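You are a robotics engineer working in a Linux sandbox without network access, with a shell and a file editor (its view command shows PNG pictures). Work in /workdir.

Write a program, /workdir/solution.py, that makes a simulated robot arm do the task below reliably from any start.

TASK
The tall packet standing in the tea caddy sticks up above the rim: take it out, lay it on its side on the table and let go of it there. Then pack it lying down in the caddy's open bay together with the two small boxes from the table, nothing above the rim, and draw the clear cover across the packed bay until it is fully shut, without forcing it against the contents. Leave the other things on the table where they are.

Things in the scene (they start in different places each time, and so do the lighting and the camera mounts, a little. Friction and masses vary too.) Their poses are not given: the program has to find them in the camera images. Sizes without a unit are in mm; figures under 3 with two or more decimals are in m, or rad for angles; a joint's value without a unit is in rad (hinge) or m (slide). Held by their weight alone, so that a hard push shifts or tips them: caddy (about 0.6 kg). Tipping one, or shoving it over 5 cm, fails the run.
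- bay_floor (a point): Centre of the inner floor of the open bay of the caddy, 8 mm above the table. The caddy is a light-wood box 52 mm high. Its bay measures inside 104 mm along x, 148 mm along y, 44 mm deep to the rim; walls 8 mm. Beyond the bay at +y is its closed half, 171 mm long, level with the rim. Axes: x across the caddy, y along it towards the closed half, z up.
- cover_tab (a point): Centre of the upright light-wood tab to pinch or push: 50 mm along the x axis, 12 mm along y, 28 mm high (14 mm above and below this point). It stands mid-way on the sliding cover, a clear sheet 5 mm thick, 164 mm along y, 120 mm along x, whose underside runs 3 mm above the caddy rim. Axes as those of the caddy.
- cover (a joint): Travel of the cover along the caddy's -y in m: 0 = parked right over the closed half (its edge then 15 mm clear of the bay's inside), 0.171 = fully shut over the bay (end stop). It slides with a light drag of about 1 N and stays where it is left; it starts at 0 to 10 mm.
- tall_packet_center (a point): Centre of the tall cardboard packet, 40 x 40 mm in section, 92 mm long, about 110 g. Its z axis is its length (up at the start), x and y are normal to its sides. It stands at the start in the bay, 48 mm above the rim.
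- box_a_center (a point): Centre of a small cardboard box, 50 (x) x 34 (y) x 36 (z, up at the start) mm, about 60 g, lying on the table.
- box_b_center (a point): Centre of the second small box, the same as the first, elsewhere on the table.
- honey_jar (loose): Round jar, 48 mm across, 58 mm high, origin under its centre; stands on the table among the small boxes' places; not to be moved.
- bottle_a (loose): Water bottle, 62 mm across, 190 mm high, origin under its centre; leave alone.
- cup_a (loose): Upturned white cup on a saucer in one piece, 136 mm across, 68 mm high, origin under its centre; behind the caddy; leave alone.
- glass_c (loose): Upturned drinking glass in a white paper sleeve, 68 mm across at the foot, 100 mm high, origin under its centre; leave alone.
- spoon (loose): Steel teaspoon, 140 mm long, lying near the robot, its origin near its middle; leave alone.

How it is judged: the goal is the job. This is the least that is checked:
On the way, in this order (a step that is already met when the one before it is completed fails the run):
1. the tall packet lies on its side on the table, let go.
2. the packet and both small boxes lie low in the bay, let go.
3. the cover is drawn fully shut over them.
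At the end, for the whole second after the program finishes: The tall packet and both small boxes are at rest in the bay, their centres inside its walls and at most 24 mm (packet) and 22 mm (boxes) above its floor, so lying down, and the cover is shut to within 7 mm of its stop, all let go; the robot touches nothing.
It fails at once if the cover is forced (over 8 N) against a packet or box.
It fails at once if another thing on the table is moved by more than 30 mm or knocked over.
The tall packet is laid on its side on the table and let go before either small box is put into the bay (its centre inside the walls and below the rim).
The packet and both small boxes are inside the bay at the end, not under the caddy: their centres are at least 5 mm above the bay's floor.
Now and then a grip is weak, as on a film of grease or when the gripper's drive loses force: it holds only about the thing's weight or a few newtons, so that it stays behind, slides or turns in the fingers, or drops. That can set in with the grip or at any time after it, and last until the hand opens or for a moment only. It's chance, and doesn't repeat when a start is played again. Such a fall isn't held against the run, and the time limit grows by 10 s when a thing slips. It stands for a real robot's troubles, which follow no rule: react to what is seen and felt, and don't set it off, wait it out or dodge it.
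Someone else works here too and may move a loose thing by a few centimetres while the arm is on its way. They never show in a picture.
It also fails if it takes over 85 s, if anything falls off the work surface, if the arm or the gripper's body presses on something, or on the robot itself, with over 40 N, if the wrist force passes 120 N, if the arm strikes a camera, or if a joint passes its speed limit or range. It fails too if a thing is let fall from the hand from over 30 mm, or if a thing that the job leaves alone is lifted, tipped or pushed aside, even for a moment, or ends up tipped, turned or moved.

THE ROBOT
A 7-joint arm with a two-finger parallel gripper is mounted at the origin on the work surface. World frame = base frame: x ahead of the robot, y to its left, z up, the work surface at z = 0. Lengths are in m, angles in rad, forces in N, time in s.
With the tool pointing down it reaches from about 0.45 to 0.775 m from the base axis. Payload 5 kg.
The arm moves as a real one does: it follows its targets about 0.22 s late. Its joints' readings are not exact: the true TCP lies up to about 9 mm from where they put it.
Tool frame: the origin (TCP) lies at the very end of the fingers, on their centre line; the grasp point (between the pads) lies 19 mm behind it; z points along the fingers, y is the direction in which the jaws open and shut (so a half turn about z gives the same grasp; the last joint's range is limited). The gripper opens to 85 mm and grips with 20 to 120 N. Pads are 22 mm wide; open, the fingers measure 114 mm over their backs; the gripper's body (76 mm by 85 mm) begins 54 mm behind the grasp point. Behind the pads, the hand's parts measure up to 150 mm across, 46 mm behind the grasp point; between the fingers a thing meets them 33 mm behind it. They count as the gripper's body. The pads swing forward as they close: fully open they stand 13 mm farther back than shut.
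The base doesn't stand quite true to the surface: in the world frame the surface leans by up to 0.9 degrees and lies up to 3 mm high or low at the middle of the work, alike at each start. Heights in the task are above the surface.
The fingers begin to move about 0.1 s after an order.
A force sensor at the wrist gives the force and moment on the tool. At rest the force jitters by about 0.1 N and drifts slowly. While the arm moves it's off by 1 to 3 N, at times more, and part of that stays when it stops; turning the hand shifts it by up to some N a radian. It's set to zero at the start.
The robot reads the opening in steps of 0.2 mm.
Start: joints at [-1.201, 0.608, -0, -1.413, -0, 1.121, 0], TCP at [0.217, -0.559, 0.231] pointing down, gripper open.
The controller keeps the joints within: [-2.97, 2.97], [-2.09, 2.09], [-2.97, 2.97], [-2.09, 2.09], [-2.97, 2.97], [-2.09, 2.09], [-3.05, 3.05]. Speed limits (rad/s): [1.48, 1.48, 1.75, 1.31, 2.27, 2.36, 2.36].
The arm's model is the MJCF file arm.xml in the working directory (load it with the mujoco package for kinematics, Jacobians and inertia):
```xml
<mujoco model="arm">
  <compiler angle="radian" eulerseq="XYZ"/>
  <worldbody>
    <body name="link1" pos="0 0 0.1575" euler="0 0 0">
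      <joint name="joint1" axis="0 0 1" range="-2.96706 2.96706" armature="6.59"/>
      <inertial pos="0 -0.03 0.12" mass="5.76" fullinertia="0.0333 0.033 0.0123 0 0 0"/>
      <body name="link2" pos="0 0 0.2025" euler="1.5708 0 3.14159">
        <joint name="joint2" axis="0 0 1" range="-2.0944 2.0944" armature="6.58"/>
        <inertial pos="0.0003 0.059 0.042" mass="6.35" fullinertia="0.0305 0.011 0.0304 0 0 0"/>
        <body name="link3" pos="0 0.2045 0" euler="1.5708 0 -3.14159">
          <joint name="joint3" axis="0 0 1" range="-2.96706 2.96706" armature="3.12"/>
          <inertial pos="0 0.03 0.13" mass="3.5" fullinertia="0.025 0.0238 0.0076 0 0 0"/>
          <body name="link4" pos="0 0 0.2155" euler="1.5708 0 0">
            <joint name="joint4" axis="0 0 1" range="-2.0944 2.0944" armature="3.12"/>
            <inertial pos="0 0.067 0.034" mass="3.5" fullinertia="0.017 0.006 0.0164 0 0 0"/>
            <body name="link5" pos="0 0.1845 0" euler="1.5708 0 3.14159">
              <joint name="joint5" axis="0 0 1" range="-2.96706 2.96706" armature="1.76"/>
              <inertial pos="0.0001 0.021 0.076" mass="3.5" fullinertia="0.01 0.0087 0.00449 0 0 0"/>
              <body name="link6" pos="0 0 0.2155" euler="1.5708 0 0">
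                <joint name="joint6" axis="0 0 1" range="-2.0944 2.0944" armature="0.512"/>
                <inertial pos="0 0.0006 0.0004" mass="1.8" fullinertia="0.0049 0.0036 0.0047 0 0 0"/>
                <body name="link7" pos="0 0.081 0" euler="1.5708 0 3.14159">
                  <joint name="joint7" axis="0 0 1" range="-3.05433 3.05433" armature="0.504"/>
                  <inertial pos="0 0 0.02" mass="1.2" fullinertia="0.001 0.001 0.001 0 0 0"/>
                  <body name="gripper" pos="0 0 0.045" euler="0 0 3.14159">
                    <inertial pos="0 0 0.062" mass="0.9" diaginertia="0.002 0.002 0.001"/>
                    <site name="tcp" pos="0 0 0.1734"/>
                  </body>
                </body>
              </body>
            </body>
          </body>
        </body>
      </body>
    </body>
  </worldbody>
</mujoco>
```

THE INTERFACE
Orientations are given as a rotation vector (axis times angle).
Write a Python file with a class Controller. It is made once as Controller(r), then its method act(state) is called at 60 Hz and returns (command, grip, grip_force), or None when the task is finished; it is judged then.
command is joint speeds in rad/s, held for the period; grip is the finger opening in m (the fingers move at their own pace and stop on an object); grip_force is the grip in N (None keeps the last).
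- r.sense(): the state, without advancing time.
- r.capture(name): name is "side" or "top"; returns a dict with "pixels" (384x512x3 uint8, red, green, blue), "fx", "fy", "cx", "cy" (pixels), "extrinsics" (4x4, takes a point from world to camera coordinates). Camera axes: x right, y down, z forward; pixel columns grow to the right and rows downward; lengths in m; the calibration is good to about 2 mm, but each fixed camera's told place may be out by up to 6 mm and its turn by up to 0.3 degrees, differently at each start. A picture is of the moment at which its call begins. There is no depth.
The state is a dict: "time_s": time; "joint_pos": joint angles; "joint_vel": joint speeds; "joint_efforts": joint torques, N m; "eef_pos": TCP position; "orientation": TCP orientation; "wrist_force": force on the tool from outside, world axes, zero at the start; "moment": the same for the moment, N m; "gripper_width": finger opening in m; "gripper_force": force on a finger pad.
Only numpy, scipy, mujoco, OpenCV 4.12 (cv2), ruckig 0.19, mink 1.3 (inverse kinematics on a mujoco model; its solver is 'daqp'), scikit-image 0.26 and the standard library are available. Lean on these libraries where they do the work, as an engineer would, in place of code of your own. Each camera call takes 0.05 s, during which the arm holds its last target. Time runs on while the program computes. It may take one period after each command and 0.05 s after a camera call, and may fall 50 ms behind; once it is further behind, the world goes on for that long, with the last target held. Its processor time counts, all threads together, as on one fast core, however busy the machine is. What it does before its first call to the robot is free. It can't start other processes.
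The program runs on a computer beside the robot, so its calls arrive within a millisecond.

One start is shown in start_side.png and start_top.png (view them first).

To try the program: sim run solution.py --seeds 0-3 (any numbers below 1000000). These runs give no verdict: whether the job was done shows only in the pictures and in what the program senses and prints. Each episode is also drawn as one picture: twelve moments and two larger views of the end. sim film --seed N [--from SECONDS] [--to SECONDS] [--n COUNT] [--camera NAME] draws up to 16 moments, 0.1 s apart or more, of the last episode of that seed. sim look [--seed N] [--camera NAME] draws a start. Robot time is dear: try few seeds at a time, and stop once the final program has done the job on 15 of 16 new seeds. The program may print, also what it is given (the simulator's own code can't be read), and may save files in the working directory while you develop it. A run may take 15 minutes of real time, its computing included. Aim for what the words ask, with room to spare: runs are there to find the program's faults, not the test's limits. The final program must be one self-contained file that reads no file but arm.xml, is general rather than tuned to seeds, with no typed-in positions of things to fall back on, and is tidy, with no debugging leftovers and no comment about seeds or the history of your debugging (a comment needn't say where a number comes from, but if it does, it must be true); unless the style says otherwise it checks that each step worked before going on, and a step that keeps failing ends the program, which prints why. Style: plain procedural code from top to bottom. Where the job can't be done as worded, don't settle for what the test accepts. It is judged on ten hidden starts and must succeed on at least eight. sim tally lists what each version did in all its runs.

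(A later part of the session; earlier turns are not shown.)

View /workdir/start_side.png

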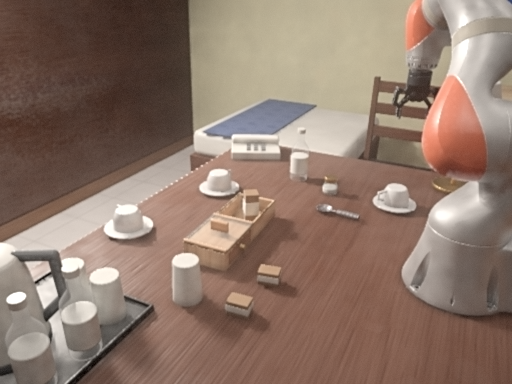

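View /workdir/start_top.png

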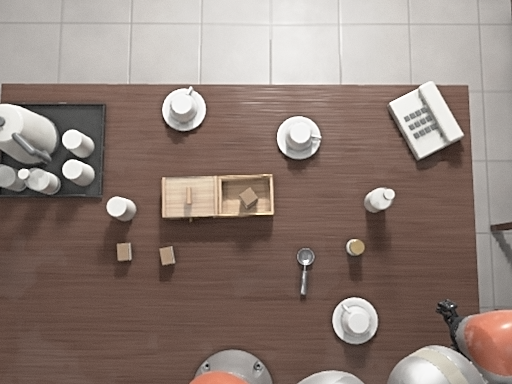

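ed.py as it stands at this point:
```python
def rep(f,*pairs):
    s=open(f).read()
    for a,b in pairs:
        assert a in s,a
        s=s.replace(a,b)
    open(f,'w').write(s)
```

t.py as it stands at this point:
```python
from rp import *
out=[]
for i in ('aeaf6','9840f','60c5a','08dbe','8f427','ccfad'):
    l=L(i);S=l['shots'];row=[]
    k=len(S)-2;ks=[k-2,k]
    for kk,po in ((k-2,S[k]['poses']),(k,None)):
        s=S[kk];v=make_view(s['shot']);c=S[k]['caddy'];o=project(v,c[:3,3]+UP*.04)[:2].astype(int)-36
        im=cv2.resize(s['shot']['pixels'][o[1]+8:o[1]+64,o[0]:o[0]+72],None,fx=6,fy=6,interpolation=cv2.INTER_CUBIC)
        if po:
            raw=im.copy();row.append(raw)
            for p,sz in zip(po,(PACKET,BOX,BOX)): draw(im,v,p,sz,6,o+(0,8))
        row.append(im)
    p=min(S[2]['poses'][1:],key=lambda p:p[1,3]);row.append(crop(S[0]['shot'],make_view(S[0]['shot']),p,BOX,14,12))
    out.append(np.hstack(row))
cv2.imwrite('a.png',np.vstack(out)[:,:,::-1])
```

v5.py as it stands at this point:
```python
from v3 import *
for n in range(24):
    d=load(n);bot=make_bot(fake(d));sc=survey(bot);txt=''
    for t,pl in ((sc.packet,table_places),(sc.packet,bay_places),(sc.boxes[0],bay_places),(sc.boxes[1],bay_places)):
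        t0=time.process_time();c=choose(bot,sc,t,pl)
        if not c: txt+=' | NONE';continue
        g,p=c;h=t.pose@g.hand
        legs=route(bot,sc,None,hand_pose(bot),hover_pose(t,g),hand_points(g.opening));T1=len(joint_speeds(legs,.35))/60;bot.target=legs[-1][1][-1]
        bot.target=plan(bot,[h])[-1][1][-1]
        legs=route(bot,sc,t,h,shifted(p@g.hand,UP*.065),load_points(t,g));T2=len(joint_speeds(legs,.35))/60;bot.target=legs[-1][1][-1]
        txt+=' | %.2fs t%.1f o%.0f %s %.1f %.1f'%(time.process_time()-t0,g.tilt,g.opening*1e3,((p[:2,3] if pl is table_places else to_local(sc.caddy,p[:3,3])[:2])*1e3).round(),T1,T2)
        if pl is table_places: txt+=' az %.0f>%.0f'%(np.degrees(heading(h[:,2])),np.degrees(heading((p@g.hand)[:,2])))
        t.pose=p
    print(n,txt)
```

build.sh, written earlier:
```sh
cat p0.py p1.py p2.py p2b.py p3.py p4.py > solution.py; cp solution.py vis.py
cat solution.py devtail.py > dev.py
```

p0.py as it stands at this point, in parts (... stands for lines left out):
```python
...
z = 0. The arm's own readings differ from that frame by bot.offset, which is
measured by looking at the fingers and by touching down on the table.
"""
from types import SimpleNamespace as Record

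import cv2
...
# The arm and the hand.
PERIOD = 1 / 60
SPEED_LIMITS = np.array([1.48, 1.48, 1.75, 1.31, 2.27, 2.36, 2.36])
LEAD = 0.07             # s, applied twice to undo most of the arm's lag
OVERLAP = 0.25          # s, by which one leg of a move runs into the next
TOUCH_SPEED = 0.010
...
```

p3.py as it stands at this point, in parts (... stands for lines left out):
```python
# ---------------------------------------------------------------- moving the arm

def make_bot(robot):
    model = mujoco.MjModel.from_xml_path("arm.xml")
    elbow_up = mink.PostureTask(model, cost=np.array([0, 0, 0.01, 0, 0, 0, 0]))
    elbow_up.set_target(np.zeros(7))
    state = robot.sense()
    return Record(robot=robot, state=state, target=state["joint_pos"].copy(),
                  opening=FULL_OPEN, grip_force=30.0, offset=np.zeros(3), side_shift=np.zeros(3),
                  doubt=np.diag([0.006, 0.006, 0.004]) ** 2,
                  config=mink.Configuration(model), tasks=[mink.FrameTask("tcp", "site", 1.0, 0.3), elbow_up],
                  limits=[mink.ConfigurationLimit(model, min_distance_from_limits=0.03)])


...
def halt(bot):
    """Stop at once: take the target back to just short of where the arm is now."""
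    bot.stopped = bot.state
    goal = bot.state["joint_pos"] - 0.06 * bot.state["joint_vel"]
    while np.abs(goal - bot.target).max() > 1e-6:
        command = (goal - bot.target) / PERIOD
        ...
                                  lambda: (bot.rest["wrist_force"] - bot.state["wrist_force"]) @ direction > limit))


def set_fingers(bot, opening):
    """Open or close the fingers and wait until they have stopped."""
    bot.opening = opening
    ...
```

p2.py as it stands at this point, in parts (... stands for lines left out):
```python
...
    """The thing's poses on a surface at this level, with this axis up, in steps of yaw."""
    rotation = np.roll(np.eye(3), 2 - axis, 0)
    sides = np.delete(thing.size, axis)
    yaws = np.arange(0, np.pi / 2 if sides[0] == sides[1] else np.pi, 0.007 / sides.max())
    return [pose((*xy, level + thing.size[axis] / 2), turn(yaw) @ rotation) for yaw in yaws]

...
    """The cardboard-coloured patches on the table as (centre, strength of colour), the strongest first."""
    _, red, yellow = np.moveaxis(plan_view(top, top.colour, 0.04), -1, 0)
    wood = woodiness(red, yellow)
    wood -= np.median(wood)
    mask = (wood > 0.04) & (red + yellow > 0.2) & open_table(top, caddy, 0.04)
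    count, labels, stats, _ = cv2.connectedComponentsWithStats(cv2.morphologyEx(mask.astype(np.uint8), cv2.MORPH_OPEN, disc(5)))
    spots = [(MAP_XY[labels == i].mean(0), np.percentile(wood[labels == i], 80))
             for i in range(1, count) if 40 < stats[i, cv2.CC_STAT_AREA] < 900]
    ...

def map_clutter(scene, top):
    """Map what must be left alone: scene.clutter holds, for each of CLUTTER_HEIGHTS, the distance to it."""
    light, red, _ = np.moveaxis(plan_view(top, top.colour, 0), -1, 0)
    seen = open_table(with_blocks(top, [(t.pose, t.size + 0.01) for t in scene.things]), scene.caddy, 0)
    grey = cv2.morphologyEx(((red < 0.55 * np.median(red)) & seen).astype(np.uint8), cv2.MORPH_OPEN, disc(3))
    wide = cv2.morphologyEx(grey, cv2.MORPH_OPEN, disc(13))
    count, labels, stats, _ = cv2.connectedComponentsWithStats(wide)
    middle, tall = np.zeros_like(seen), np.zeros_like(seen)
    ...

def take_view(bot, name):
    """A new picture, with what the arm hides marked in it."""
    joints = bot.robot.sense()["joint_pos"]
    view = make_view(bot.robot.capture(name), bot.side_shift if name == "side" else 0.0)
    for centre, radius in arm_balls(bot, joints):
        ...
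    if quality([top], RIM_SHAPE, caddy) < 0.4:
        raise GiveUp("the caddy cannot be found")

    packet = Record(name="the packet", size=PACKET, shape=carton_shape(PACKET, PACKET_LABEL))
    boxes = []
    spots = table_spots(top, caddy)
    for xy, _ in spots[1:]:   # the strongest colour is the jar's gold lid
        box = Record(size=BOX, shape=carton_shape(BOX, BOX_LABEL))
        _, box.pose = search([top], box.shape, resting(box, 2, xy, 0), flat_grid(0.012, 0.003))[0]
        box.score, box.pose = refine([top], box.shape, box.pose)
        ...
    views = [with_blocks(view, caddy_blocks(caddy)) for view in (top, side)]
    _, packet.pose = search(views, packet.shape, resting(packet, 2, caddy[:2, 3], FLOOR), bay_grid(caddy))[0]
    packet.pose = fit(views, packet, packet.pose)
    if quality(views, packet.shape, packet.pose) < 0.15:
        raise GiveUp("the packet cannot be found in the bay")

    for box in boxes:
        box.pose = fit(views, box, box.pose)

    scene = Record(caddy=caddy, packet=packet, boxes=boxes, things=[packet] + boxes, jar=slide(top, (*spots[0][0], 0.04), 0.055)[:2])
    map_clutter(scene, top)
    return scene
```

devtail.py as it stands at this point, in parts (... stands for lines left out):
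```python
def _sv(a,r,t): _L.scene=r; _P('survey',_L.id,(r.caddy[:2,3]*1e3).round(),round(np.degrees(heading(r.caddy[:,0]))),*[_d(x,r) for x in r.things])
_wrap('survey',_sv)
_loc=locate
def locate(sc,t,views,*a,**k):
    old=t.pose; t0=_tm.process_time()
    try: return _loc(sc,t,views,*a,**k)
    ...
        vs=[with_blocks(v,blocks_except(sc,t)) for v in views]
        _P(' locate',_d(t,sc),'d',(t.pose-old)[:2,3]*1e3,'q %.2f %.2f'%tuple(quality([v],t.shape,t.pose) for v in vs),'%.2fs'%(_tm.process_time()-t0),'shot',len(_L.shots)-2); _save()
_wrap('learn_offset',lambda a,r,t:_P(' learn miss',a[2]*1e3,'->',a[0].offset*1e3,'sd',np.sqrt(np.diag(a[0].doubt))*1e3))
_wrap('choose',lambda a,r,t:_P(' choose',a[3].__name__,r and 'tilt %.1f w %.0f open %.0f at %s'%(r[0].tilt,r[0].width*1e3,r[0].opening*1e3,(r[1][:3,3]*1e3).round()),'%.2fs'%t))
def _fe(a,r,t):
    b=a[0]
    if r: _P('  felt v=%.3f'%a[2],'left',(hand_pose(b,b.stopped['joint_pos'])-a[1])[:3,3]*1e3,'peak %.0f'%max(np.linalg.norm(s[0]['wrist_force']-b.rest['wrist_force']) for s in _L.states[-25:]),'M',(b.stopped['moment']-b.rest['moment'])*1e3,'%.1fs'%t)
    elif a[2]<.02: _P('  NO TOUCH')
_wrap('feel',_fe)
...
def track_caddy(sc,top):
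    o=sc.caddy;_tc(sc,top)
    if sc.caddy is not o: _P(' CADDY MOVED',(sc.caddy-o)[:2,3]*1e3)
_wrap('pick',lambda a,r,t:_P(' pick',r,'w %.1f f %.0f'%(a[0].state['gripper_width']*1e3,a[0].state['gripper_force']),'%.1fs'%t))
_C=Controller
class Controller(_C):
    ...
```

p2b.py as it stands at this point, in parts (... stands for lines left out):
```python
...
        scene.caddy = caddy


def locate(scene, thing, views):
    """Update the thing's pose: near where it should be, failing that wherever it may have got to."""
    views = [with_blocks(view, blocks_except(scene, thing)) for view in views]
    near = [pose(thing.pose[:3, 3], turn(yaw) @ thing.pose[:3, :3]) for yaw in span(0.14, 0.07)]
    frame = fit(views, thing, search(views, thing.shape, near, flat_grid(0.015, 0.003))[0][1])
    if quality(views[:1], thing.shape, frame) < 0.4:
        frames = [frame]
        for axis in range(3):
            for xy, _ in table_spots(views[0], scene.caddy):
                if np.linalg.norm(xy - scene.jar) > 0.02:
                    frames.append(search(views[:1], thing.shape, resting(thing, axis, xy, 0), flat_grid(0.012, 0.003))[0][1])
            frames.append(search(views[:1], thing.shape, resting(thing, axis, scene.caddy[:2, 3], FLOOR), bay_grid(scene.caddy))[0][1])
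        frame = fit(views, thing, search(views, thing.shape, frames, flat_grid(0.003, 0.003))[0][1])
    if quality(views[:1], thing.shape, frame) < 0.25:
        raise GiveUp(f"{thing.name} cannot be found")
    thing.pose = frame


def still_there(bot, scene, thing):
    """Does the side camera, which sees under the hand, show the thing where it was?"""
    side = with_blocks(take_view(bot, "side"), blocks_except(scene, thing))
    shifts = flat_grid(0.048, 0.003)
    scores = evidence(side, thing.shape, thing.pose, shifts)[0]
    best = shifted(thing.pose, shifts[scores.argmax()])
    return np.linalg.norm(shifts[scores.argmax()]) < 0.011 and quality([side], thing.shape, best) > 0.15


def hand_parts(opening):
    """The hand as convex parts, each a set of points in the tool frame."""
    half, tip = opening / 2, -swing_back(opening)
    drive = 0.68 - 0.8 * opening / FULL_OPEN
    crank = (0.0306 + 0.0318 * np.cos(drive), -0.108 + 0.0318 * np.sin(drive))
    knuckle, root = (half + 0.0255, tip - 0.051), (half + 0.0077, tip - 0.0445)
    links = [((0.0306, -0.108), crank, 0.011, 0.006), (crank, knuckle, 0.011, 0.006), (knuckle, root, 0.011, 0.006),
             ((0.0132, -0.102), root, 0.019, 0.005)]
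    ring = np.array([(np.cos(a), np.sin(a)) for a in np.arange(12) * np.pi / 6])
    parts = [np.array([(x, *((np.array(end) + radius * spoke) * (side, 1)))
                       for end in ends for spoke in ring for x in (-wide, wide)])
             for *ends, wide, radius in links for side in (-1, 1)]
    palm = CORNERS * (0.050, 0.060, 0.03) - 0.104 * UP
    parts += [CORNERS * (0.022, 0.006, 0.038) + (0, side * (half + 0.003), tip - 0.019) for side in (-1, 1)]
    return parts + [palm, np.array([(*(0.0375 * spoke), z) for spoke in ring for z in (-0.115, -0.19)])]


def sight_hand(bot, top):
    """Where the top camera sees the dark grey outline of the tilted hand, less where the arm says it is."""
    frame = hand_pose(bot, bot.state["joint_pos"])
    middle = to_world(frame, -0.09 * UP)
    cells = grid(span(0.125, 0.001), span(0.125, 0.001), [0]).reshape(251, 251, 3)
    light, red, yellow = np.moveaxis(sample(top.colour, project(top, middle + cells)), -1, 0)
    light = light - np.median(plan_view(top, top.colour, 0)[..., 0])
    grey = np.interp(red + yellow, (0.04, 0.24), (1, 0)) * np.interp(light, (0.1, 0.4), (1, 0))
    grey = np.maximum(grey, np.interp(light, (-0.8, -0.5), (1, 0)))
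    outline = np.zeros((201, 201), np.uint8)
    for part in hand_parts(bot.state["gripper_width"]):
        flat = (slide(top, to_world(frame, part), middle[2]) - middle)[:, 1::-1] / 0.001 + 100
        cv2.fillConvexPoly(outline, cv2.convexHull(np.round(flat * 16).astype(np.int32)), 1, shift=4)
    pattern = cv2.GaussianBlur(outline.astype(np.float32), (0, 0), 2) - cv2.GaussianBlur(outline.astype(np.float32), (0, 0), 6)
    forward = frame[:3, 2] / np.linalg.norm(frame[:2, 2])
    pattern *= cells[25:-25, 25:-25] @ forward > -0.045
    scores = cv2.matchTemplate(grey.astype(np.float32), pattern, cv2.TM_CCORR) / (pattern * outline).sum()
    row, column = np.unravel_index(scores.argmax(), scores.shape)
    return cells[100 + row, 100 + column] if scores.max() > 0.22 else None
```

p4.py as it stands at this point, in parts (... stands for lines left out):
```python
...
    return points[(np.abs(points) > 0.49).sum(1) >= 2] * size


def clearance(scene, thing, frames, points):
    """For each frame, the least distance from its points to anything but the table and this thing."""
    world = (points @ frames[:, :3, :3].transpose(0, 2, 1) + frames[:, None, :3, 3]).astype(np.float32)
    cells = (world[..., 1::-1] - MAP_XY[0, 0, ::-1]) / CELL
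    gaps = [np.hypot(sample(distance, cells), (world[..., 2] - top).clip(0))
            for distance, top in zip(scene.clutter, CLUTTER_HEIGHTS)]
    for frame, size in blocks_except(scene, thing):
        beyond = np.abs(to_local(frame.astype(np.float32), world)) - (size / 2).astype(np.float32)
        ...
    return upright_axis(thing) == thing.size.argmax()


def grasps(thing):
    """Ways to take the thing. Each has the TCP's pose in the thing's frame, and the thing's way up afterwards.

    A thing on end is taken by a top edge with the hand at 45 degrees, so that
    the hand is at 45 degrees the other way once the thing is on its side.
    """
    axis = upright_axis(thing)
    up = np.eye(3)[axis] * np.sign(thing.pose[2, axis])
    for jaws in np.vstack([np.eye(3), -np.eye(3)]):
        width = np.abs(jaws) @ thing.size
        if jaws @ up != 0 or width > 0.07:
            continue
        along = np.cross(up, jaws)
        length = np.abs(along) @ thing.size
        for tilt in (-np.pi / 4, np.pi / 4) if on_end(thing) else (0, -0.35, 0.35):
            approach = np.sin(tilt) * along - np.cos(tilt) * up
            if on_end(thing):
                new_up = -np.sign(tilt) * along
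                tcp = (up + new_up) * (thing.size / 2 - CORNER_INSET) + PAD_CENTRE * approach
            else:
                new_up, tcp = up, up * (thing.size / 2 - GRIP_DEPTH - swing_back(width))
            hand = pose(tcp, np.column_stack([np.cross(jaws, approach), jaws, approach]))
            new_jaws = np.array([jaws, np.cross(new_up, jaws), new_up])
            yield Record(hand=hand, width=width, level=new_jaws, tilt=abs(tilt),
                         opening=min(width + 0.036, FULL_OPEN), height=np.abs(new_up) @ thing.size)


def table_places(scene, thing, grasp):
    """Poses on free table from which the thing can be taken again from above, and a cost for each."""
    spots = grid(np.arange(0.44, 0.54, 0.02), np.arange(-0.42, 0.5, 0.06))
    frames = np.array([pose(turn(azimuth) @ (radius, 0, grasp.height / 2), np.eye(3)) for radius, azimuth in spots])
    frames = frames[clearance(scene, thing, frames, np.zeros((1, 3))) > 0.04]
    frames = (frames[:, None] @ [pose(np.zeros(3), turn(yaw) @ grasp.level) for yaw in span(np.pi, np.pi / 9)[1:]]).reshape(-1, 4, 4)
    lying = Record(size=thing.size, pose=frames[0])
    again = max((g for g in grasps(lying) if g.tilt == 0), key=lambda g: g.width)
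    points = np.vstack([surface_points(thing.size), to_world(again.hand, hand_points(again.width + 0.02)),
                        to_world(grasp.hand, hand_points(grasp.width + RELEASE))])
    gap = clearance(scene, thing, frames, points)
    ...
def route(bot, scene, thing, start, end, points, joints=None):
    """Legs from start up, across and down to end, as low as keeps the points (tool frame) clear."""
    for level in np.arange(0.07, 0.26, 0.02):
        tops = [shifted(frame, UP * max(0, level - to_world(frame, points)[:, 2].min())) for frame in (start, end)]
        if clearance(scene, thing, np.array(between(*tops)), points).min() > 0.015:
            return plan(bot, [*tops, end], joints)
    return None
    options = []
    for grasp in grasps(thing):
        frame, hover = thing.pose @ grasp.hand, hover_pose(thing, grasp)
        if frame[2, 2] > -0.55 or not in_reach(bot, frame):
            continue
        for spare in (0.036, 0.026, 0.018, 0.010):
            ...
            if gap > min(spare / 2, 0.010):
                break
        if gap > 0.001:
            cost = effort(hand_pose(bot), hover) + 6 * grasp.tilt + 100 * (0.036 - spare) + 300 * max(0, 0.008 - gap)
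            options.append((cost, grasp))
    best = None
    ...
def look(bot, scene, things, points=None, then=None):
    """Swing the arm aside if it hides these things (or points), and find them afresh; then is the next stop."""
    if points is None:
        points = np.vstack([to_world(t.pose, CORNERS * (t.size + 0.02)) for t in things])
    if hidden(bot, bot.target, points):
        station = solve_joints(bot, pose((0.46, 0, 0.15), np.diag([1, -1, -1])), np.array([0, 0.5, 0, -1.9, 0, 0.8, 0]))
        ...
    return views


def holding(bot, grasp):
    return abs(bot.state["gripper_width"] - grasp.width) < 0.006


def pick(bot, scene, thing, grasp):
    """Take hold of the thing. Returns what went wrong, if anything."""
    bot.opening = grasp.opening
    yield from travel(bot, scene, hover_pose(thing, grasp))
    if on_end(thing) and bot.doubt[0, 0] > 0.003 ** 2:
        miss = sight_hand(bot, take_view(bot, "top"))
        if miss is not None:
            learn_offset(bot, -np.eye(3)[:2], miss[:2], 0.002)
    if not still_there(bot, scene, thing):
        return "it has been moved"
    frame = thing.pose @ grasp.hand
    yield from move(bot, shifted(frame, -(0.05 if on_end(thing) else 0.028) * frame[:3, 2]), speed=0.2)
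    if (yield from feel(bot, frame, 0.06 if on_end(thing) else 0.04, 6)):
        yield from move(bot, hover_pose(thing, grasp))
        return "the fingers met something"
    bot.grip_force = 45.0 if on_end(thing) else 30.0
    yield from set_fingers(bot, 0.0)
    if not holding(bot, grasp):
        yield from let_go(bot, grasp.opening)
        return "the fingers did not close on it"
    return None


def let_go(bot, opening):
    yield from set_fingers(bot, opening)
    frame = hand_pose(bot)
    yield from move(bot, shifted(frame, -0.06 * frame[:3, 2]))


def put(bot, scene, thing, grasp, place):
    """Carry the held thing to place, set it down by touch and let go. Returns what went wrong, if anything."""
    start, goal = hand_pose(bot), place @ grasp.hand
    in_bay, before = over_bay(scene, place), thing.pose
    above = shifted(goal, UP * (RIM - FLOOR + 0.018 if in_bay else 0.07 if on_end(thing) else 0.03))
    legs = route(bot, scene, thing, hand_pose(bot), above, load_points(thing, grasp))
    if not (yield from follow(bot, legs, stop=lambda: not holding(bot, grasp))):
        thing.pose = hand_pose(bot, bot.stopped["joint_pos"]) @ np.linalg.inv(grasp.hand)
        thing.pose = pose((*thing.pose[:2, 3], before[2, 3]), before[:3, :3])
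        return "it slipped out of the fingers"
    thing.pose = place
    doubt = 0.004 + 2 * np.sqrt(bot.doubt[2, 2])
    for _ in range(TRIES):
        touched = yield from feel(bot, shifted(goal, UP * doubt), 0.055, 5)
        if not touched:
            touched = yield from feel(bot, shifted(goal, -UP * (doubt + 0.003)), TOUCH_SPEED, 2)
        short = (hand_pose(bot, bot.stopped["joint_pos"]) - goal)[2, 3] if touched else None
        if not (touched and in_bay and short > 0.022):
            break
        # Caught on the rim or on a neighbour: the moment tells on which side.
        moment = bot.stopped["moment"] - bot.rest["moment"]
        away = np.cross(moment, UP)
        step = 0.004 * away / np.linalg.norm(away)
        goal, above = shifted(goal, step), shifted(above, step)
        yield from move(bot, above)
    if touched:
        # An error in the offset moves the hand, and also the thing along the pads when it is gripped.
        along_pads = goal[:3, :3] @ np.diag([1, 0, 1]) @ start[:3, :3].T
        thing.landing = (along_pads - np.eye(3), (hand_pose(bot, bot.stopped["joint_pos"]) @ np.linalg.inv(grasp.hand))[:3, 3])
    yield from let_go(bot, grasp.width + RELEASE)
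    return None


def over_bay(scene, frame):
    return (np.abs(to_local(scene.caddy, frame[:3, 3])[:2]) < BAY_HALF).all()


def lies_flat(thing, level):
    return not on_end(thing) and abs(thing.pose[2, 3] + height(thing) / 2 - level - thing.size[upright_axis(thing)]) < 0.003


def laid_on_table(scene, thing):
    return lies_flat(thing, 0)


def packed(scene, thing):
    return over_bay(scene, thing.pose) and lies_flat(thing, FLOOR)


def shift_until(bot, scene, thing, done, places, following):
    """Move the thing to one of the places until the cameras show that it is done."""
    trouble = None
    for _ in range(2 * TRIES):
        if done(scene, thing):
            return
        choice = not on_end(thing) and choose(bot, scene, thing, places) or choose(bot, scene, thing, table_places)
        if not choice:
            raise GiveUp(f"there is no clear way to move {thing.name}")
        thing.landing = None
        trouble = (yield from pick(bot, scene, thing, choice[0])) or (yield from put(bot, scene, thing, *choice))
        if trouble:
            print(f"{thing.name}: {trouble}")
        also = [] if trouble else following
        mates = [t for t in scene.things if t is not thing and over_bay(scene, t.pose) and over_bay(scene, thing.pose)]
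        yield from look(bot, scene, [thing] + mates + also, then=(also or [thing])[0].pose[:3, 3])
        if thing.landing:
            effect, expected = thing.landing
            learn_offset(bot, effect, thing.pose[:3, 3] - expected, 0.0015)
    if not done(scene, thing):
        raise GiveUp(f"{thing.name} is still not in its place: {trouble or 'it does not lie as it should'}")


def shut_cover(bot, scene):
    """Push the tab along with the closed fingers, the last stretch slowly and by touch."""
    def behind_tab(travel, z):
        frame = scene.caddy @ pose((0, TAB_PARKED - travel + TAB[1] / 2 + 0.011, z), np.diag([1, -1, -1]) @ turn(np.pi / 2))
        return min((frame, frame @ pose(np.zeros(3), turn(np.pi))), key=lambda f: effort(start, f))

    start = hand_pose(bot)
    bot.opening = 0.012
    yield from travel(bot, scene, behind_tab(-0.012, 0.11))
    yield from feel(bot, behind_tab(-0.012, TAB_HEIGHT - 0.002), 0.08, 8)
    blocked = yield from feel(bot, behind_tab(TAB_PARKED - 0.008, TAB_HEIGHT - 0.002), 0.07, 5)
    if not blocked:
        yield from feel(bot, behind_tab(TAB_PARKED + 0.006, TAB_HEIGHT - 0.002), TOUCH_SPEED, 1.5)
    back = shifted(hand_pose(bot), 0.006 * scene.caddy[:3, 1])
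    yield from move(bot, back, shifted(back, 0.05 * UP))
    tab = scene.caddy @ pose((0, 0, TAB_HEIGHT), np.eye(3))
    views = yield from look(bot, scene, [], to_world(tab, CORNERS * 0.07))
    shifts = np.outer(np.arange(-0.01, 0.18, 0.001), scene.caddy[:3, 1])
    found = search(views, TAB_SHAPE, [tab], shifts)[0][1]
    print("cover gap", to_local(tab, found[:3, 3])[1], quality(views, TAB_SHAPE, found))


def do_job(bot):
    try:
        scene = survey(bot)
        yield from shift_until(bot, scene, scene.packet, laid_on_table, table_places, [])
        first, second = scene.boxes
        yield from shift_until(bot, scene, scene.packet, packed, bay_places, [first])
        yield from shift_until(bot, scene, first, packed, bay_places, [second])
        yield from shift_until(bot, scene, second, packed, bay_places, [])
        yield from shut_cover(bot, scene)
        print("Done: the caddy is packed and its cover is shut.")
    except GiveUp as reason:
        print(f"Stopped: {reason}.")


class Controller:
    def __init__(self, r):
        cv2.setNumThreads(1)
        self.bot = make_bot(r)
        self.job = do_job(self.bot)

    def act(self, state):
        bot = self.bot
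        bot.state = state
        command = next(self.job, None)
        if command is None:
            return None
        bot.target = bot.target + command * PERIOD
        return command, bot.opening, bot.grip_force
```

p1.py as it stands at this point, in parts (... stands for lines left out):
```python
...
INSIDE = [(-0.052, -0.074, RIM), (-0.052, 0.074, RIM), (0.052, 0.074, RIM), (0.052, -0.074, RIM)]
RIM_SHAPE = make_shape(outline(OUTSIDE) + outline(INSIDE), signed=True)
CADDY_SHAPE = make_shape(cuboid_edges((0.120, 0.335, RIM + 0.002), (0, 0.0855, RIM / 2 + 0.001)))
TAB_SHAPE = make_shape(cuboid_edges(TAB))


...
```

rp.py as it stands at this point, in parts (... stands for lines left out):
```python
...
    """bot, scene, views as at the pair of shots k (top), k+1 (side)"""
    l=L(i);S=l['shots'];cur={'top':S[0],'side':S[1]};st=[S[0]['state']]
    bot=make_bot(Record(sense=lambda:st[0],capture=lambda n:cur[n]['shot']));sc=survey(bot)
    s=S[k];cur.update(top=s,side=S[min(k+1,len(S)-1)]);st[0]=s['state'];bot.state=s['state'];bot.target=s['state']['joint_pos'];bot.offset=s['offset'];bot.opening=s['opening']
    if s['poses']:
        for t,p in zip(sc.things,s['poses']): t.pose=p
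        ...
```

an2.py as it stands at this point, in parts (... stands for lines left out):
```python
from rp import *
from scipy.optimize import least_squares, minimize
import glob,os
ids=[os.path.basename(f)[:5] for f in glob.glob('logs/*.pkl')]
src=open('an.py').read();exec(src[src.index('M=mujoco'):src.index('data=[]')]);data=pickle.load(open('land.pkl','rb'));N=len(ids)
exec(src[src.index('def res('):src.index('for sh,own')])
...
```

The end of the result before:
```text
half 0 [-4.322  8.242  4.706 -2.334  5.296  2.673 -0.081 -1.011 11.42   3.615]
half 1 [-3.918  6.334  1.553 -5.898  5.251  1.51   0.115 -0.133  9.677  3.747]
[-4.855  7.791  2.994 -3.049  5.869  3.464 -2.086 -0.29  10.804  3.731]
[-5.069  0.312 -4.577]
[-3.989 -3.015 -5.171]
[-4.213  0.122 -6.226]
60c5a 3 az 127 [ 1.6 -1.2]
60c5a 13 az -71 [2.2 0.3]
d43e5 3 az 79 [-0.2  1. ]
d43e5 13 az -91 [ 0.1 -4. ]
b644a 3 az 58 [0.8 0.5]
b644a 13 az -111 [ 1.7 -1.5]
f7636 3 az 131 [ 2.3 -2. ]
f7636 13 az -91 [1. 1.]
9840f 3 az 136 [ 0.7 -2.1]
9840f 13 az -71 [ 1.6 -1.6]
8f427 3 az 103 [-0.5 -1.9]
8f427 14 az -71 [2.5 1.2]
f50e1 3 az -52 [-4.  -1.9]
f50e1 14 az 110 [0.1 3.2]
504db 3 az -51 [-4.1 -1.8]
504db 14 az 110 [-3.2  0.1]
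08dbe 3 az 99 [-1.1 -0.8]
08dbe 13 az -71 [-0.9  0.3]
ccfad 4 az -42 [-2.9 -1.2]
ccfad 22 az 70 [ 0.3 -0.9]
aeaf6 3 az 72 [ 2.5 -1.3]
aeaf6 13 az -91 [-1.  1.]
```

```bash
cd /workdir; python - <<'E'
from ed import rep
rep('p0.py',("LEAD = 0.07 ","# True joint angles less their readings, fitted to where the camera saw things land in trials.\nJOINT_BIAS = np.array([-4.9, 7.8, 3.0, -3.0, 5.9, 3.5, -2.1]) / 1000\nLEAD = 0.07 "))
rep('p3.py',("""    state = robot.sense()
    return Record(robot=robot, state=state, target=state["joint_pos"].copy(),""","""    state = robot.sense()
    return Record(robot=robot, state=state, target=joint_angles(state),"""),
("def make_bot","def joint_angles(state):\n    return state[\"joint_pos\"] + JOINT_BIAS\n\n\ndef make_bot"),
("""goal = bot.state["joint_pos"] -""","goal = joint_angles(bot.state) -"),
("min_distance_from_limits=0.03","min_distance_from_limits=0.025"))
s=open('p3.py').read();a=s.index("def feel");b=s.index("def set_fingers")
s=s[:a]+'''def feel(bot, goal, speed, limit, abort=lambda: False):
    """Move straight to goal unless the force against the move rises by limit. Returns True if stopped."""
    direction = (goal - hand_pose(bot))[:3, 3]
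    direction /= max(np.linalg.norm(direction), 1e-9)
    bot.rest, base = bot.state, np.mean(bot.forces, 0)
    window = 1 if limit > 1 else len(bot.forces)   # a faint force shows only in the average

    def stop():
        return abort() or (base - np.mean(list(bot.forces)[-window:], 0)) @ direction > limit

    return not (yield from follow(bot, plan(bot, [goal]), speed, stop))


'''+s[b:]
s=s.replace("opening=FULL_OPEN, grip_force","forces=deque(maxlen=5), opening=FULL_OPEN, grip_force")
open('p3.py','w').write(s)
rep('p0.py',("from types","from collections import deque\nfrom types"))
rep('p2.py',("""joints = bot.robot.sense()["joint_pos"]""","joints = joint_angles(bot.robot.sense())"),
("""    grey = cv2.morphologyEx(((red < 0.55 * np.median(red)) & seen).astype(np.uint8), cv2.MORPH_OPEN, disc(3))
""","""    seen &= cv2.dilate((plan_view(top, top.depth, 0) < 8).astype(np.uint8), disc(25)) == 0
    grey = cv2.morphologyEx(((red < 0.55 * np.median(red[seen])) & seen).astype(np.uint8), cv2.MORPH_OPEN, disc(3))
    scene.grey = grey = np.where(seen, grey, scene.grey).astype(np.uint8)
    for xy, strength in table_spots(top, scene.caddy)[:1]:
        if strength > 0.85 * scene.gold:
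            scene.jar = slide(top, np.r_[xy, 0.04], 0.055)[:2]
"""),("    light, red, _ = np.moveaxis(plan_view(top, top.colour, 0), -1, 0)\n","    red = plan_view(top, top.colour, 0)[..., 1]\n"),
(", jar=slide(top, (*spots[0][0], 0.04), 0.055)[:2])",", gold=spots[0][1], grey=0)"),
("    wood -= np.median(wood)\n    mask = (wood > 0.04) & (red + yellow > 0.2) & open_table(top, caddy, 0.04)\n",
 "    seen = open_table(top, caddy, 0.04)\n    wood -= np.median(wood[seen])\n    mask = (wood > 0.04) & (red + yellow > 0.2) & seen\n"),
("packet.shape, packet.pose) < 0.15","packet.shape, packet.pose) < 0.12"),
("0.007 / sides.max()","0.009 / sides.max()"))
s=open('p2b.py').read();a=s.index("def locate");b=s.index("def hand_parts")
s=s[:a]+'''def locate(scene, thing, views):
    """Update the thing's pose: near where it should be, failing that wherever it may have got to."""
    masked = [with_blocks(view, blocks_except(scene, thing)) for view in views]
    if not thing.astray:
        near = [pose(thing.pose[:3, 3], turn(yaw) @ thing.pose[:3, :3]) for yaw in span(0.14, 0.07)]
        frame = fit(masked, thing, search(masked, thing.shape, near, flat_grid(0.015, 0.003))[0][1])
        thing.astray = quality(masked[:1], thing.shape, frame) < 0.42
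    if thing.astray:
        frame = hunt(scene, thing, views[0], masked)
        if frame is None or quality(masked, thing.shape, frame) < 0.12:
            raise GiveUp(f"{thing.name} cannot be found")
    thing.pose, thing.astray = frame, False


def hunt(scene, thing, top, masked):
    """Search for a thing that was dropped or moved: it may lie any way up, or lean on something."""
    others = [t.pose[:3, 3] for t in scene.things if t is not thing]
    cells = thing.pose[:3, 3] * (1, 1, 0) + flat_grid(0.12, 0.004)
    x, y, _ = to_local(scene.caddy, cells).T
    regions = [(cells[(np.abs(x) < 0.09) & (np.abs(y - 0.0855) < 0.20)], 0.02)]
    for xy, _ in table_spots(top, scene.caddy):
        if min(np.linalg.norm(xy - spot[:2]) for spot in others + [scene.jar]) > 0.025:
            regions.append((np.r_[xy, 0] + flat_grid(thing.size.max() / 2 - 0.008, 0.004), 0))

    # The top camera alone proposes places, whatever the height.
    seeds = []
    for cells, level in regions:
        for other in others:
            cells = cells[np.linalg.norm((cells - other)[:, :2], axis=1) > 0.015]
        middle = cells.mean(0) if len(cells) else None
        for axis in np.unique(thing.size, return_index=True)[1] if len(cells) else ():
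            found = search([top], thing.shape, resting(thing, axis, middle[:2], level), cells - middle)
            seeds += [(score, frame) for score, frame in found[:3]]
    seeds = [frame for _, frame in sorted(seeds, key=lambda seed: -seed[0])[:8]]

    # Both cameras then judge each one lying flat, and raised or tilted.
    flat, leaning = [], []
    tilts = Rotation.from_rotvec(grid(span(0.7, 0.35), span(0.7, 0.35), [0])[[2, 7, 10, 11, 12, 13, 14, 17, 22]]).as_matrix()
    for seed in seeds:
        level = FLOOR if over_bay(scene, seed) else 0
        centre = slide(top, seed[:3, 3], level + height(thing, seed) / 2)
        flat.append(refine(masked, thing.shape, pose(centre, seed[:3, :3]), 0.003))
        ray = np.array([slide(top, centre, z) - centre for z in np.arange(centre[2], 0.095, 0.007)])
        yaw = turn(heading(seed[:3, np.abs(seed[2, :3]).argmin()]))
        frames = [pose(centre, yaw @ tilt @ yaw.T @ seed[:3, :3]) for tilt in tilts]
        leaning += search(masked, thing.shape, frames, (ray[:, None] + flat_grid(0.008, 0.004)).reshape(-1, 3))[:2]
    leaning = [refine(masked, thing.shape, frame, 0.003, free=True) for _, frame in sorted(leaning, key=lambda item: -item[0])[:5]]

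    points, best = surface_points(thing.size), (-np.inf, None)
    for index, (score, frame) in enumerate(flat + leaning):
        lowest = to_world(frame, points)[:, 2].min() - (FLOOR if over_bay(scene, frame) else 0)
        gap = clearance(scene, thing, frame[None], points, clutter=False)[0]
        if index < len(flat):
            score, frame = score * 1.15, fit(masked, thing, frame)
        elif gap > 0.008 or lowest < -0.007 or to_world(frame, points)[:, 2].max() < level_top(thing, scene, frame):
            continue   # a leaning thing needs something to lean on
        if gap > -0.0035 - 0.003 * (index >= len(flat)) and score > best[0]:
            best = (score, frame)
    return best[1]


def level_top(thing, scene, frame):
    """A little over the height of the thing's top if it lay flat where it is."""
    return (FLOOR if over_bay(scene, frame) else 0) + thing.size[np.abs(frame[2, :3]).argmax()] + 0.006


def still_there(bot, scene, thing):
    """Does the side camera, which sees under the hand, show the thing where it was?"""
    side = with_blocks(take_view(bot, "side"), blocks_except(scene, thing))
    shifts = flat_grid(0.051, 0.003)
    scores, most = evidence(side, thing.shape, thing.pose, shifts)
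    near = np.linalg.norm(shifts, axis=1) < 0.0095
    return scores[near].max() > max(scores.max() - 1, 0.05 * most[near].mean() - 2)


'''+s[b:]
s=s.replace("""hand_pose(bot, bot.state["joint_pos"])""","hand_pose(bot, joint_angles(bot.state))")
open('p2b.py','w').write(s)
rep('p2.py',('packet = Record(name="the packet", size=PACKET,','packet = Record(name="the packet", astray=False, size=PACKET,'),("box = Record(size=BOX,","box = Record(astray=False, size=BOX,"))

s=open('p4.py').read()
a=s.index("def grasps");b=s.index("def table_places")
s=s[:a]+'''def grasps(thing):
    """Ways to take the thing: the TCP's pose in the thing's frame, the way up it is then put down, and a cost.

    A thing on end is taken by a top edge with the hand at 45 degrees, so that
    the hand is at 45 degrees the other way once the thing is on its side.
    """
    axis = upright_axis(thing)
    up = np.eye(3)[axis] * np.sign(thing.pose[2, axis])
    for jaws in np.vstack([np.eye(3), -np.eye(3)]):
        width, along = np.abs(jaws) @ thing.size, np.cross(up, jaws)
        if jaws @ up != 0 or width > 0.07:
            continue
        options = []
        for tilt, aside in grid((0, -0.35, 0.35), (0, -0.025, 0.025) if np.abs(along) @ thing.size > 0.07 else [0]):
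            tcp = up * (thing.size / 2 - GRIP_DEPTH - swing_back(width)) + aside * along
            options.append((tilt, tcp, up, 6 * abs(tilt) + 120 * abs(aside) + 15 * on_end(thing)))
        for side in (-1, 1) if on_end(thing) else ():
            corner = up - side * along
            options.append((side * np.pi / 4, corner * (thing.size / 2 - CORNER_INSET - PAD_CENTRE / np.sqrt(2)), -side * along, 0))
        for tilt, tcp, new_up, cost in options:
            approach = np.sin(tilt) * along - np.cos(tilt) * up
            yield Record(hand=pose(tcp, np.column_stack([np.cross(jaws, approach), jaws, approach])),
                         level=np.array([jaws, np.cross(new_up, jaws), new_up]),
                         width=width, height=np.abs(new_up) @ thing.size, cost=cost, turns_over=abs(tilt) > 0.5)


def plain_grasp(size, frame):
    """The grasp from straight above across the longer side, for a thing of this size at this pose."""
    return min(grasps(Record(size=size, pose=frame)), key=lambda grasp: (grasp.turns_over, grasp.cost, -grasp.width))


'''+s[b:]
a=s.index("def holding");b=s.index("class Controller")
s=s[:a]+'''def holding(bot, grasp):
    return abs(bot.state["gripper_width"] - grasp.width) < 0.006


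def back_out(bot):
    frame = hand_pose(bot)
    yield from move(bot, shifted(frame, -0.06 * frame[:3, 2]))


def pick(bot, scene, thing, grasp, check):
    """Take hold of the thing. Returns what went wrong, if anything."""
    bot.opening = grasp.opening
    yield from travel(bot, scene, hover_pose(thing, grasp))
    if grasp.turns_over and bot.doubt[0, 0] > 0.003 ** 2:
        miss = sight_hand(bot, take_view(bot, "top"))
        if miss is not None:
            learn_offset(bot, -np.eye(3)[:2], miss[:2], 0.0025)
    if check and not still_there(bot, scene, thing):
        return MOVED
    frame = thing.pose @ grasp.hand
    yield from move(bot, shifted(frame, -(0.05 if grasp.turns_over else 0.028) * frame[:3, 2]), speed=0.2)
    if (yield from feel(bot, frame, 0.06 if grasp.turns_over else 0.04, 6)):
        yield from back_out(bot)
        return "the fingers met something on the way in"
    bot.grip_force = 45.0 if grasp.turns_over else 30.0
    yield from set_fingers(bot, 0.0)
    if not holding(bot, grasp):
        yield from set_fingers(bot, grasp.opening)
        yield from back_out(bot)
        return "the fingers did not close on it"
    return None


def put(bot, scene, thing, grasp, place):
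    """Carry the held thing to place, set it down by touch and let go. Returns what went wrong, if anything."""
    def lost():
        return not holding(bot, grasp)

    def thing_at_stop():
        return hand_pose(bot, joint_angles(bot.stopped)) @ np.linalg.inv(grasp.hand)

    goal, in_bay = place @ grasp.hand, over_bay(scene, place)
    above = shifted(goal, UP * (RIM - FLOOR + 0.024 if in_bay else 0.07 if grasp.turns_over else 0.03))
    slow = 0.005 + 2 * np.sqrt(bot.doubt[2, 2])
    yield from follow(bot, route(bot, scene, thing, hand_pose(bot), above, load_points(thing, grasp)), stop=lost)
    for _ in range(TRIES):
        touched = (lost() or (yield from feel(bot, shifted(goal, slow * UP), 0.055, 5, lost))
                   or (yield from feel(bot, shifted(goal, -0.014 * UP), TOUCH_SPEED, 2, lost)))
        short = (thing_at_stop() - place)[2, 3] if touched and not lost() else 0
        if not in_bay or short < 0.024:
            break
        # Caught on the rim or on a neighbour: the moment tells on which side.
        away = np.cross(bot.stopped["moment"] - bot.rest["moment"], UP)
        step = 0.004 * away / np.linalg.norm(away)
        yield from move(bot, above, shifted(above, step))
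        goal, above = shifted(goal, step), shifted(above, step)
    else:
        grasp = Record(**vars(grasp))
        frames, costs = table_places(scene, thing, grasp)
        costs = np.where(in_reach(bot, frames @ grasp.hand), costs + effort(above, frames @ grasp.hand), np.inf)
        yield from put(bot, scene, thing, grasp, frames[costs.argmin()])
        return "it would not go into the bay"

    if short > slow:
        # It has slid or turned in the fingers: press gently, so that it settles as far as it will.
        yield from feel(bot, goal, 0.025, 12, lost)
    if lost():
        thing.pose, thing.astray = hand_pose(bot) @ np.linalg.inv(grasp.hand), True
        yield from back_out(bot)
        return "it slipped out of the fingers"
    thing.pose, thing.astray = place, not touched or short > slow + 0.003
    if not thing.astray and short <= slow:
        # An error in the offset moves the hand, and also the thing along the pads when it is gripped.
        along_pads = goal[:3, :3] @ np.diag([1, 0, 1]) @ grasp.taken[:3, :3].T
        thing.landing = (along_pads - np.eye(3), thing_at_stop()[:3, 3])
    yield from set_fingers(bot, grasp.width + RELEASE)
    yield from back_out(bot)
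    return None


def over_bay(scene, frame):
    return (np.abs(to_local(scene.caddy, frame[:3, 3])[:2]) < BAY_HALF).all()


def lies_flat(thing, level):
    return not on_end(thing) and thing.pose[2, 3] + height(thing) / 2 < level + thing.size[upright_axis(thing)] + 0.003


def laid_on_table(scene, thing):
    return not over_bay(scene, thing.pose) and lies_flat(thing, 0)


def packed(scene, thing):
    """Does the thing lie flat in the bay, leaving room for the boxes that are still outside?"""
    if not (over_bay(scene, thing.pose) and lies_flat(thing, FLOOR)):
        return False
    things = [Record(**vars(t)) for t in scene.things]
    trial = Record(**{**vars(scene), "things": things})
    for box in things[1:]:
        if not over_bay(scene, box.pose):
            frames, costs = bay_places(trial, box, plain_grasp(BOX, np.eye(4)))
            if np.isinf(costs.min()):
                return False
            box.pose = frames[costs.argmin()]
    return True


def shift_until(bot, scene, thing, done, places, following=()):
    """Move the thing to one of the places until the cameras show that it is done.

    If it cannot go there directly, it is first put down on free table. The
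    last look also takes in the following things.
    """
    trouble, check = None, True
    for _ in range(2 * TRIES):
        if done(scene, thing):
            return
        choice = not on_end(thing) and choose(bot, scene, thing, places) or choose(bot, scene, thing, table_places)
        if not choice:
            raise GiveUp(f"there is no clear way to take {thing.name}")
        grasp, place = choice
        before, grasp.taken, thing.landing = thing.pose, thing.pose @ grasp.hand, None
        trouble = (yield from pick(bot, scene, thing, grasp, check)) or (yield from put(bot, scene, thing, grasp, place))
        if trouble:
            print(f"{thing.name.capitalize()}: {trouble}; looking again.")
        also = [] if trouble else list(following)
        mates = [t for t in scene.things if t is not thing and over_bay(scene, t.pose) and over_bay(scene, thing.pose)]
        yield from look(bot, scene, mates + [thing] + also, then=(also or [thing])[0].pose[:3, 3])
        if thing.landing:
            effect, expected = thing.landing
            learn_offset(bot, effect, thing.pose[:3, 3] - expected, 0.0015)
        # If the side camera raised a false alarm, it would do so again.
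        check = trouble != MOVED or np.linalg.norm((thing.pose - before)[:3, 3]) > 0.005
    if not done(scene, thing):
        raise GiveUp(f"{thing.name} is still not in its place: {trouble or 'it does not lie as it should'}")


def cover_gap(scene, views):
    """How far the cover is from shut, as the cameras see it."""
    shifts = np.outer(np.arange(-0.005, TAB_PARKED + 0.005, 0.001), scene.caddy[:3, 1])
    return to_local(scene.caddy, search(views, COVER_SHAPE, [scene.caddy], shifts)[0][1][:3, 3])[1]


def shut_cover(bot, scene):
    """Push the tab along with the nearly closed fingers, the last stretch slowly and by touch."""
    def behind_tab(gap, rise=0.0):
        return pose(to_world(scene.caddy, (0, gap + TAB[1] / 2 + 0.011, TAB_HEIGHT - 0.002 + rise)), rotation)

    gap, bot.opening = TAB_PARKED, 0.012
    for _ in range(TRIES):
        choices = [scene.caddy[:3, :3] @ turn(yaw) @ np.diag([1, -1, -1]) for yaw in (-np.pi / 2, np.pi / 2)]
        rotation = min(choices, key=lambda r: abs(heading(r[:, 0]) - heading(hand_pose(bot)[:, 0])))
        yield from travel(bot, scene, behind_tab(gap + 0.012, 0.035))
        blocked = ((yield from feel(bot, behind_tab(gap + 0.012), 0.05, 6))
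                   or (yield from feel(bot, behind_tab(0.008), 0.07, 4.5)))
        if not blocked:
            yield from wait(0.1)
            yield from feel(bot, behind_tab(-0.003), TOUCH_SPEED, 0.7)
        back = shifted(hand_pose(bot), 0.006 * scene.caddy[:3, 1])
        yield from move(bot, back, shifted(back, 0.05 * UP))
        views = yield from look(bot, scene, [], to_world(scene.caddy, grid((-0.04, 0.06), (-0.08, 0.08), [COVER_TOP])))
        gap = cover_gap(scene, views)
        if gap < 0.0035:
            return
    raise GiveUp(f"the cover will not shut, it is {1000 * gap:.0f} mm short")


def do_job(bot):
    try:
        scene = survey(bot)
        packet, (first, second) = scene.packet, scene.boxes
        yield from shift_until(bot, scene, packet, laid_on_table, table_places)
        yield from shift_until(bot, scene, packet, packed, bay_places, [first])
        yield from shift_until(bot, scene, first, packed, bay_places, [second])
        yield from shift_until(bot, scene, second, packed, bay_places)
        for thing in scene.things:   # packing one may have upset another
            yield from shift_until(bot, scene, thing, packed, bay_places)
        yield from shut_cover(bot, scene)
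        print("Done: the caddy is packed and its cover is shut.")
    except GiveUp as reason:
        print(f"Stopped: {reason}.")


'''+s[b:]
s=s.replace("        bot.state = state\n","        bot.state = state\n        bot.forces.append(state[\"wrist_force\"])\n")
open('p4.py','w').write(s)
rep('p4.py',("def clearance(scene, thing, frames, points):","def clearance(scene, thing, frames, points, clutter=True):"),
("for distance, top in zip(scene.clutter, CLUTTER_HEIGHTS)]","for distance, top in zip(scene.clutter, CLUTTER_HEIGHTS) if clutter]"),
("""    lying = Record(size=thing.size, pose=frames[0])
    again = max((g for g in grasps(lying) if g.tilt == 0), key=lambda g: g.width)
""","    again = plain_grasp(thing.size, frames[0])\n"),
("6 * grasp.tilt +","grasp.cost + 4 * abs(frame[2, 1]) +"),
("        if frame[2, 2] > -0.55 or not in_reach(bot, frame):","        lowest = to_world(frame, hand_points(grasp.width))[:, 2].min() - (FLOOR if over_bay(scene, frame) else 0)\n        if frame[2, 2] > -0.55 or lowest < 0.004 or not in_reach(bot, frame):"),
("""        tops = [shifted(frame, UP * max(0, level - to_world(frame, points)[:, 2].min())) for frame in (start, end)]
""","""        heights = [frame[2, 3] + max(0, level - to_world(frame, points)[:, 2].min()) for frame in (start, end)]
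        if thing:   # level and a little higher, in case the load sags in the fingers
            heights = [max(heights) + 0.006] * 2
        tops = [shifted(frame, UP * (z - frame[2, 3])) for frame, z in zip((start, end), heights)]
"""),
("        points = np.vstack([to_world(t.pose, CORNERS * (t.size + 0.02)) for t in things])","        points = np.vstack([t.pose[:3, 3] * (1, 1, 0) + grid(span(0.08, 0.04), span(0.08, 0.04), [0.04]) if t.astray\n                            else to_world(t.pose, CORNERS * (t.size + 0.02)) for t in things])"),
("        locate(scene, thing, views)\n","        locate(scene, thing, views)\n    map_clutter(scene, views[0])\n"))
rep('p0.py',("TRIES = 4\n","TRIES = 4\nMOVED = \"it is no longer where it was\"\n"))
rep('p1.py',("TAB_SHAPE = make_shape(cuboid_edges(TAB))","""COVER_SHAPE = make_shape(cuboid_edges(TAB, TAB_HEIGHT * UP)   # the tab, and the wooden strips at the cover's ends
                         + [((-0.05, y, COVER_TOP), (0.05, y, COVER_TOP), UP, UP) for y in (-0.082, -0.072, 0.072, 0.082)])"""))
rep('devtail.py',("'tilt %.1f w %.0f open %.0f at %s'%(r[0].tilt,","'cost %.1f w %.0f open %.0f at %s'%(r[0].cost,"),("b.stopped['joint_pos']","joint_angles(b.stopped)"),("_wrap('pick'","_wrap('cover_gap',lambda a,r,t:_P(' gap %.1f'%(r*1e3)))\n_wrap('pick'"))
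rep('rp.py',("bot.target=s['state']['joint_pos']","bot.target=joint_angles(s['state'])"))
E
sh build.sh; cat > t.py <<'E'
from rp import *
import glob,os
ids=[os.path.basename(f)[:5] for f in glob.glob('logs/*.pkl')];A=[]
for i in ids:
    l=L(i);S=l['shots'];k=len(S)-2;bot,sc,vs=replay(i,k);track_caddy(sc,vs[0]);txt='gap %.0f top %.0f'%(cover_gap(sc,vs)*1e3,cover_gap(sc,vs[:1])*1e3)
    A.append(sample(S[k]['shot']['pixels'].astype('f4'),project(vs[0],to_world(sc.caddy,grid(span(.04,.002),span(.1,.001),[.06])).reshape(41,-1,3)),cv2.INTER_CUBIC)[:,:,0].mean(0))
    bot,sc,vs=replay(i,0);txt+=' parked %.0f'%(cover_gap(sc,vs)*1e3)
    for k in range(3,len(S)):
        if S[k]['name']=='side' and (S[k-1]['name']=='side' or k==3):
            bot,sc,vs=replay(i,k-1);bot.robot.sense=lambda:S[k]['state'];bot.offset=S[k]['offset']+(-.005,0,-.005)
            for t,p in zip(sc.things,S[k]['poses']): t.pose=p
            t=min(sc.things,key=lambda t:np.linalg.norm(t.pose[:3,3]-S[k]['state']['eef_pos']))
            side=with_blocks(take_view(bot,'side'),blocks_except(sc,t));sh=flat_grid(.051,.003);s,m=evidence(side,t.shape,t.pose,sh);r=np.linalg.norm(sh,axis=1)
            txt+=' | %.0f/%.0f/%.0f %s'%(s[r<.0095].max(),s[r>.0095].max(),m[r<.0095].mean(),'' if still_there(bot,sc,t) else 'MOVED')
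    print(i,txt)
print(np.c_[np.arange(-100,101),np.mean(A,0)][np.r_[10:36,165:192]].T.round())
E
python t.py; python v5.py | grep -c NONE
```

```text
60c5a gap -1 top -1 parked 2 | 40/19/97  | 51/23/121  | 60/27/159  | 29/12/107 
d43e5 gap 1 top -1 parked 3 | 57/18/172  | 58/26/149  | 60/2/178  | 8/31/110 MOVED | 33/11/110 
b644a gap -1 top -2 parked 0 | 48/19/135  | 68/27/180  | 73/18/174  | 31/20/93 
f7636 gap -1 top -1 parked -1 | 36/27/97  | 55/20/162  | 52/6/165  | 52/16/150 
9840f gap 0 top 0 parked 1 | 25/4/128  | 60/30/129  | 24/13/95  | 67/22/151 
8f427 gap -1 top -1 parked 2 | 17/1/112  | 45/15/116  | 64/13/174  | 36/18/113 
f50e1 gap -1 top -1 parked -1 | 33/18/93  | 65/31/127  | 55/23/141  | 47/8/103 
504db gap 0 top 0 parked 2 | 32/24/79  | 52/23/124  | -14/58/127 MOVED | 57/9/122  | 53/22/154 
08dbe gap -3 top -1 parked 0 | 35/16/116  | 72/42/130  | 66/28/162  | 45/23/108  | 46/25/109 
ccfad gap -1 top -2 parked -1 | 30/7/114  | 42/16/150  | 69/8/191  | 32/20/113  | 36/21/114  | 53/9/153 
aeaf6 gap -1 top -1 parked -4 | 47/22/156  | 60/48/152  | 81/46/173  | 73/30/166 
[[-90. -89. -88. -87. -86. -85. -84. -83. -82. -81. -80. -79. -78. -77. -76. -75. -74. -73. -72. -71. -70. -69. -68. -67. -66. -65.  65.  66.  67.  68.  69.  70.  71.  72.  73.  74.  75.  76.  77.  78.  79.  80.  81.
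   82.  83.  84.  85.  86.  87.  88.  89.  90.  91.]
 [ 81.  77.  71.  67.  69.  82. 104. 133. 164. 193. 216. 229. 232. 227. 215. 199. 178. 154. 134. 121. 117. 119. 124. 128. 131. 134. 144. 138. 132. 127. 125. 130. 140. 154. 170. 186. 201. 212. 217. 217. 212. 205. 196.
  187. 181. 179. 183. 190. 198. 205. 209. 212. 213.]]
0
Traceback (most recent call last):
  File "/workdir/v5.py", line 11, in <module>
    txt+=' | %.2fs t%.1f o%.0f %s %.1f %.1f'%(time.process_time()-t0,g.tilt,g.opening*1e3,((p[:2,3] if pl is table_places else to_local(sc.caddy,p[:3,3])[:2])*1e3).round(),T1,T2)
                                                                     ^^^^^^
AttributeError: 'types.SimpleNamespace' object has no attribute 'tilt'
```

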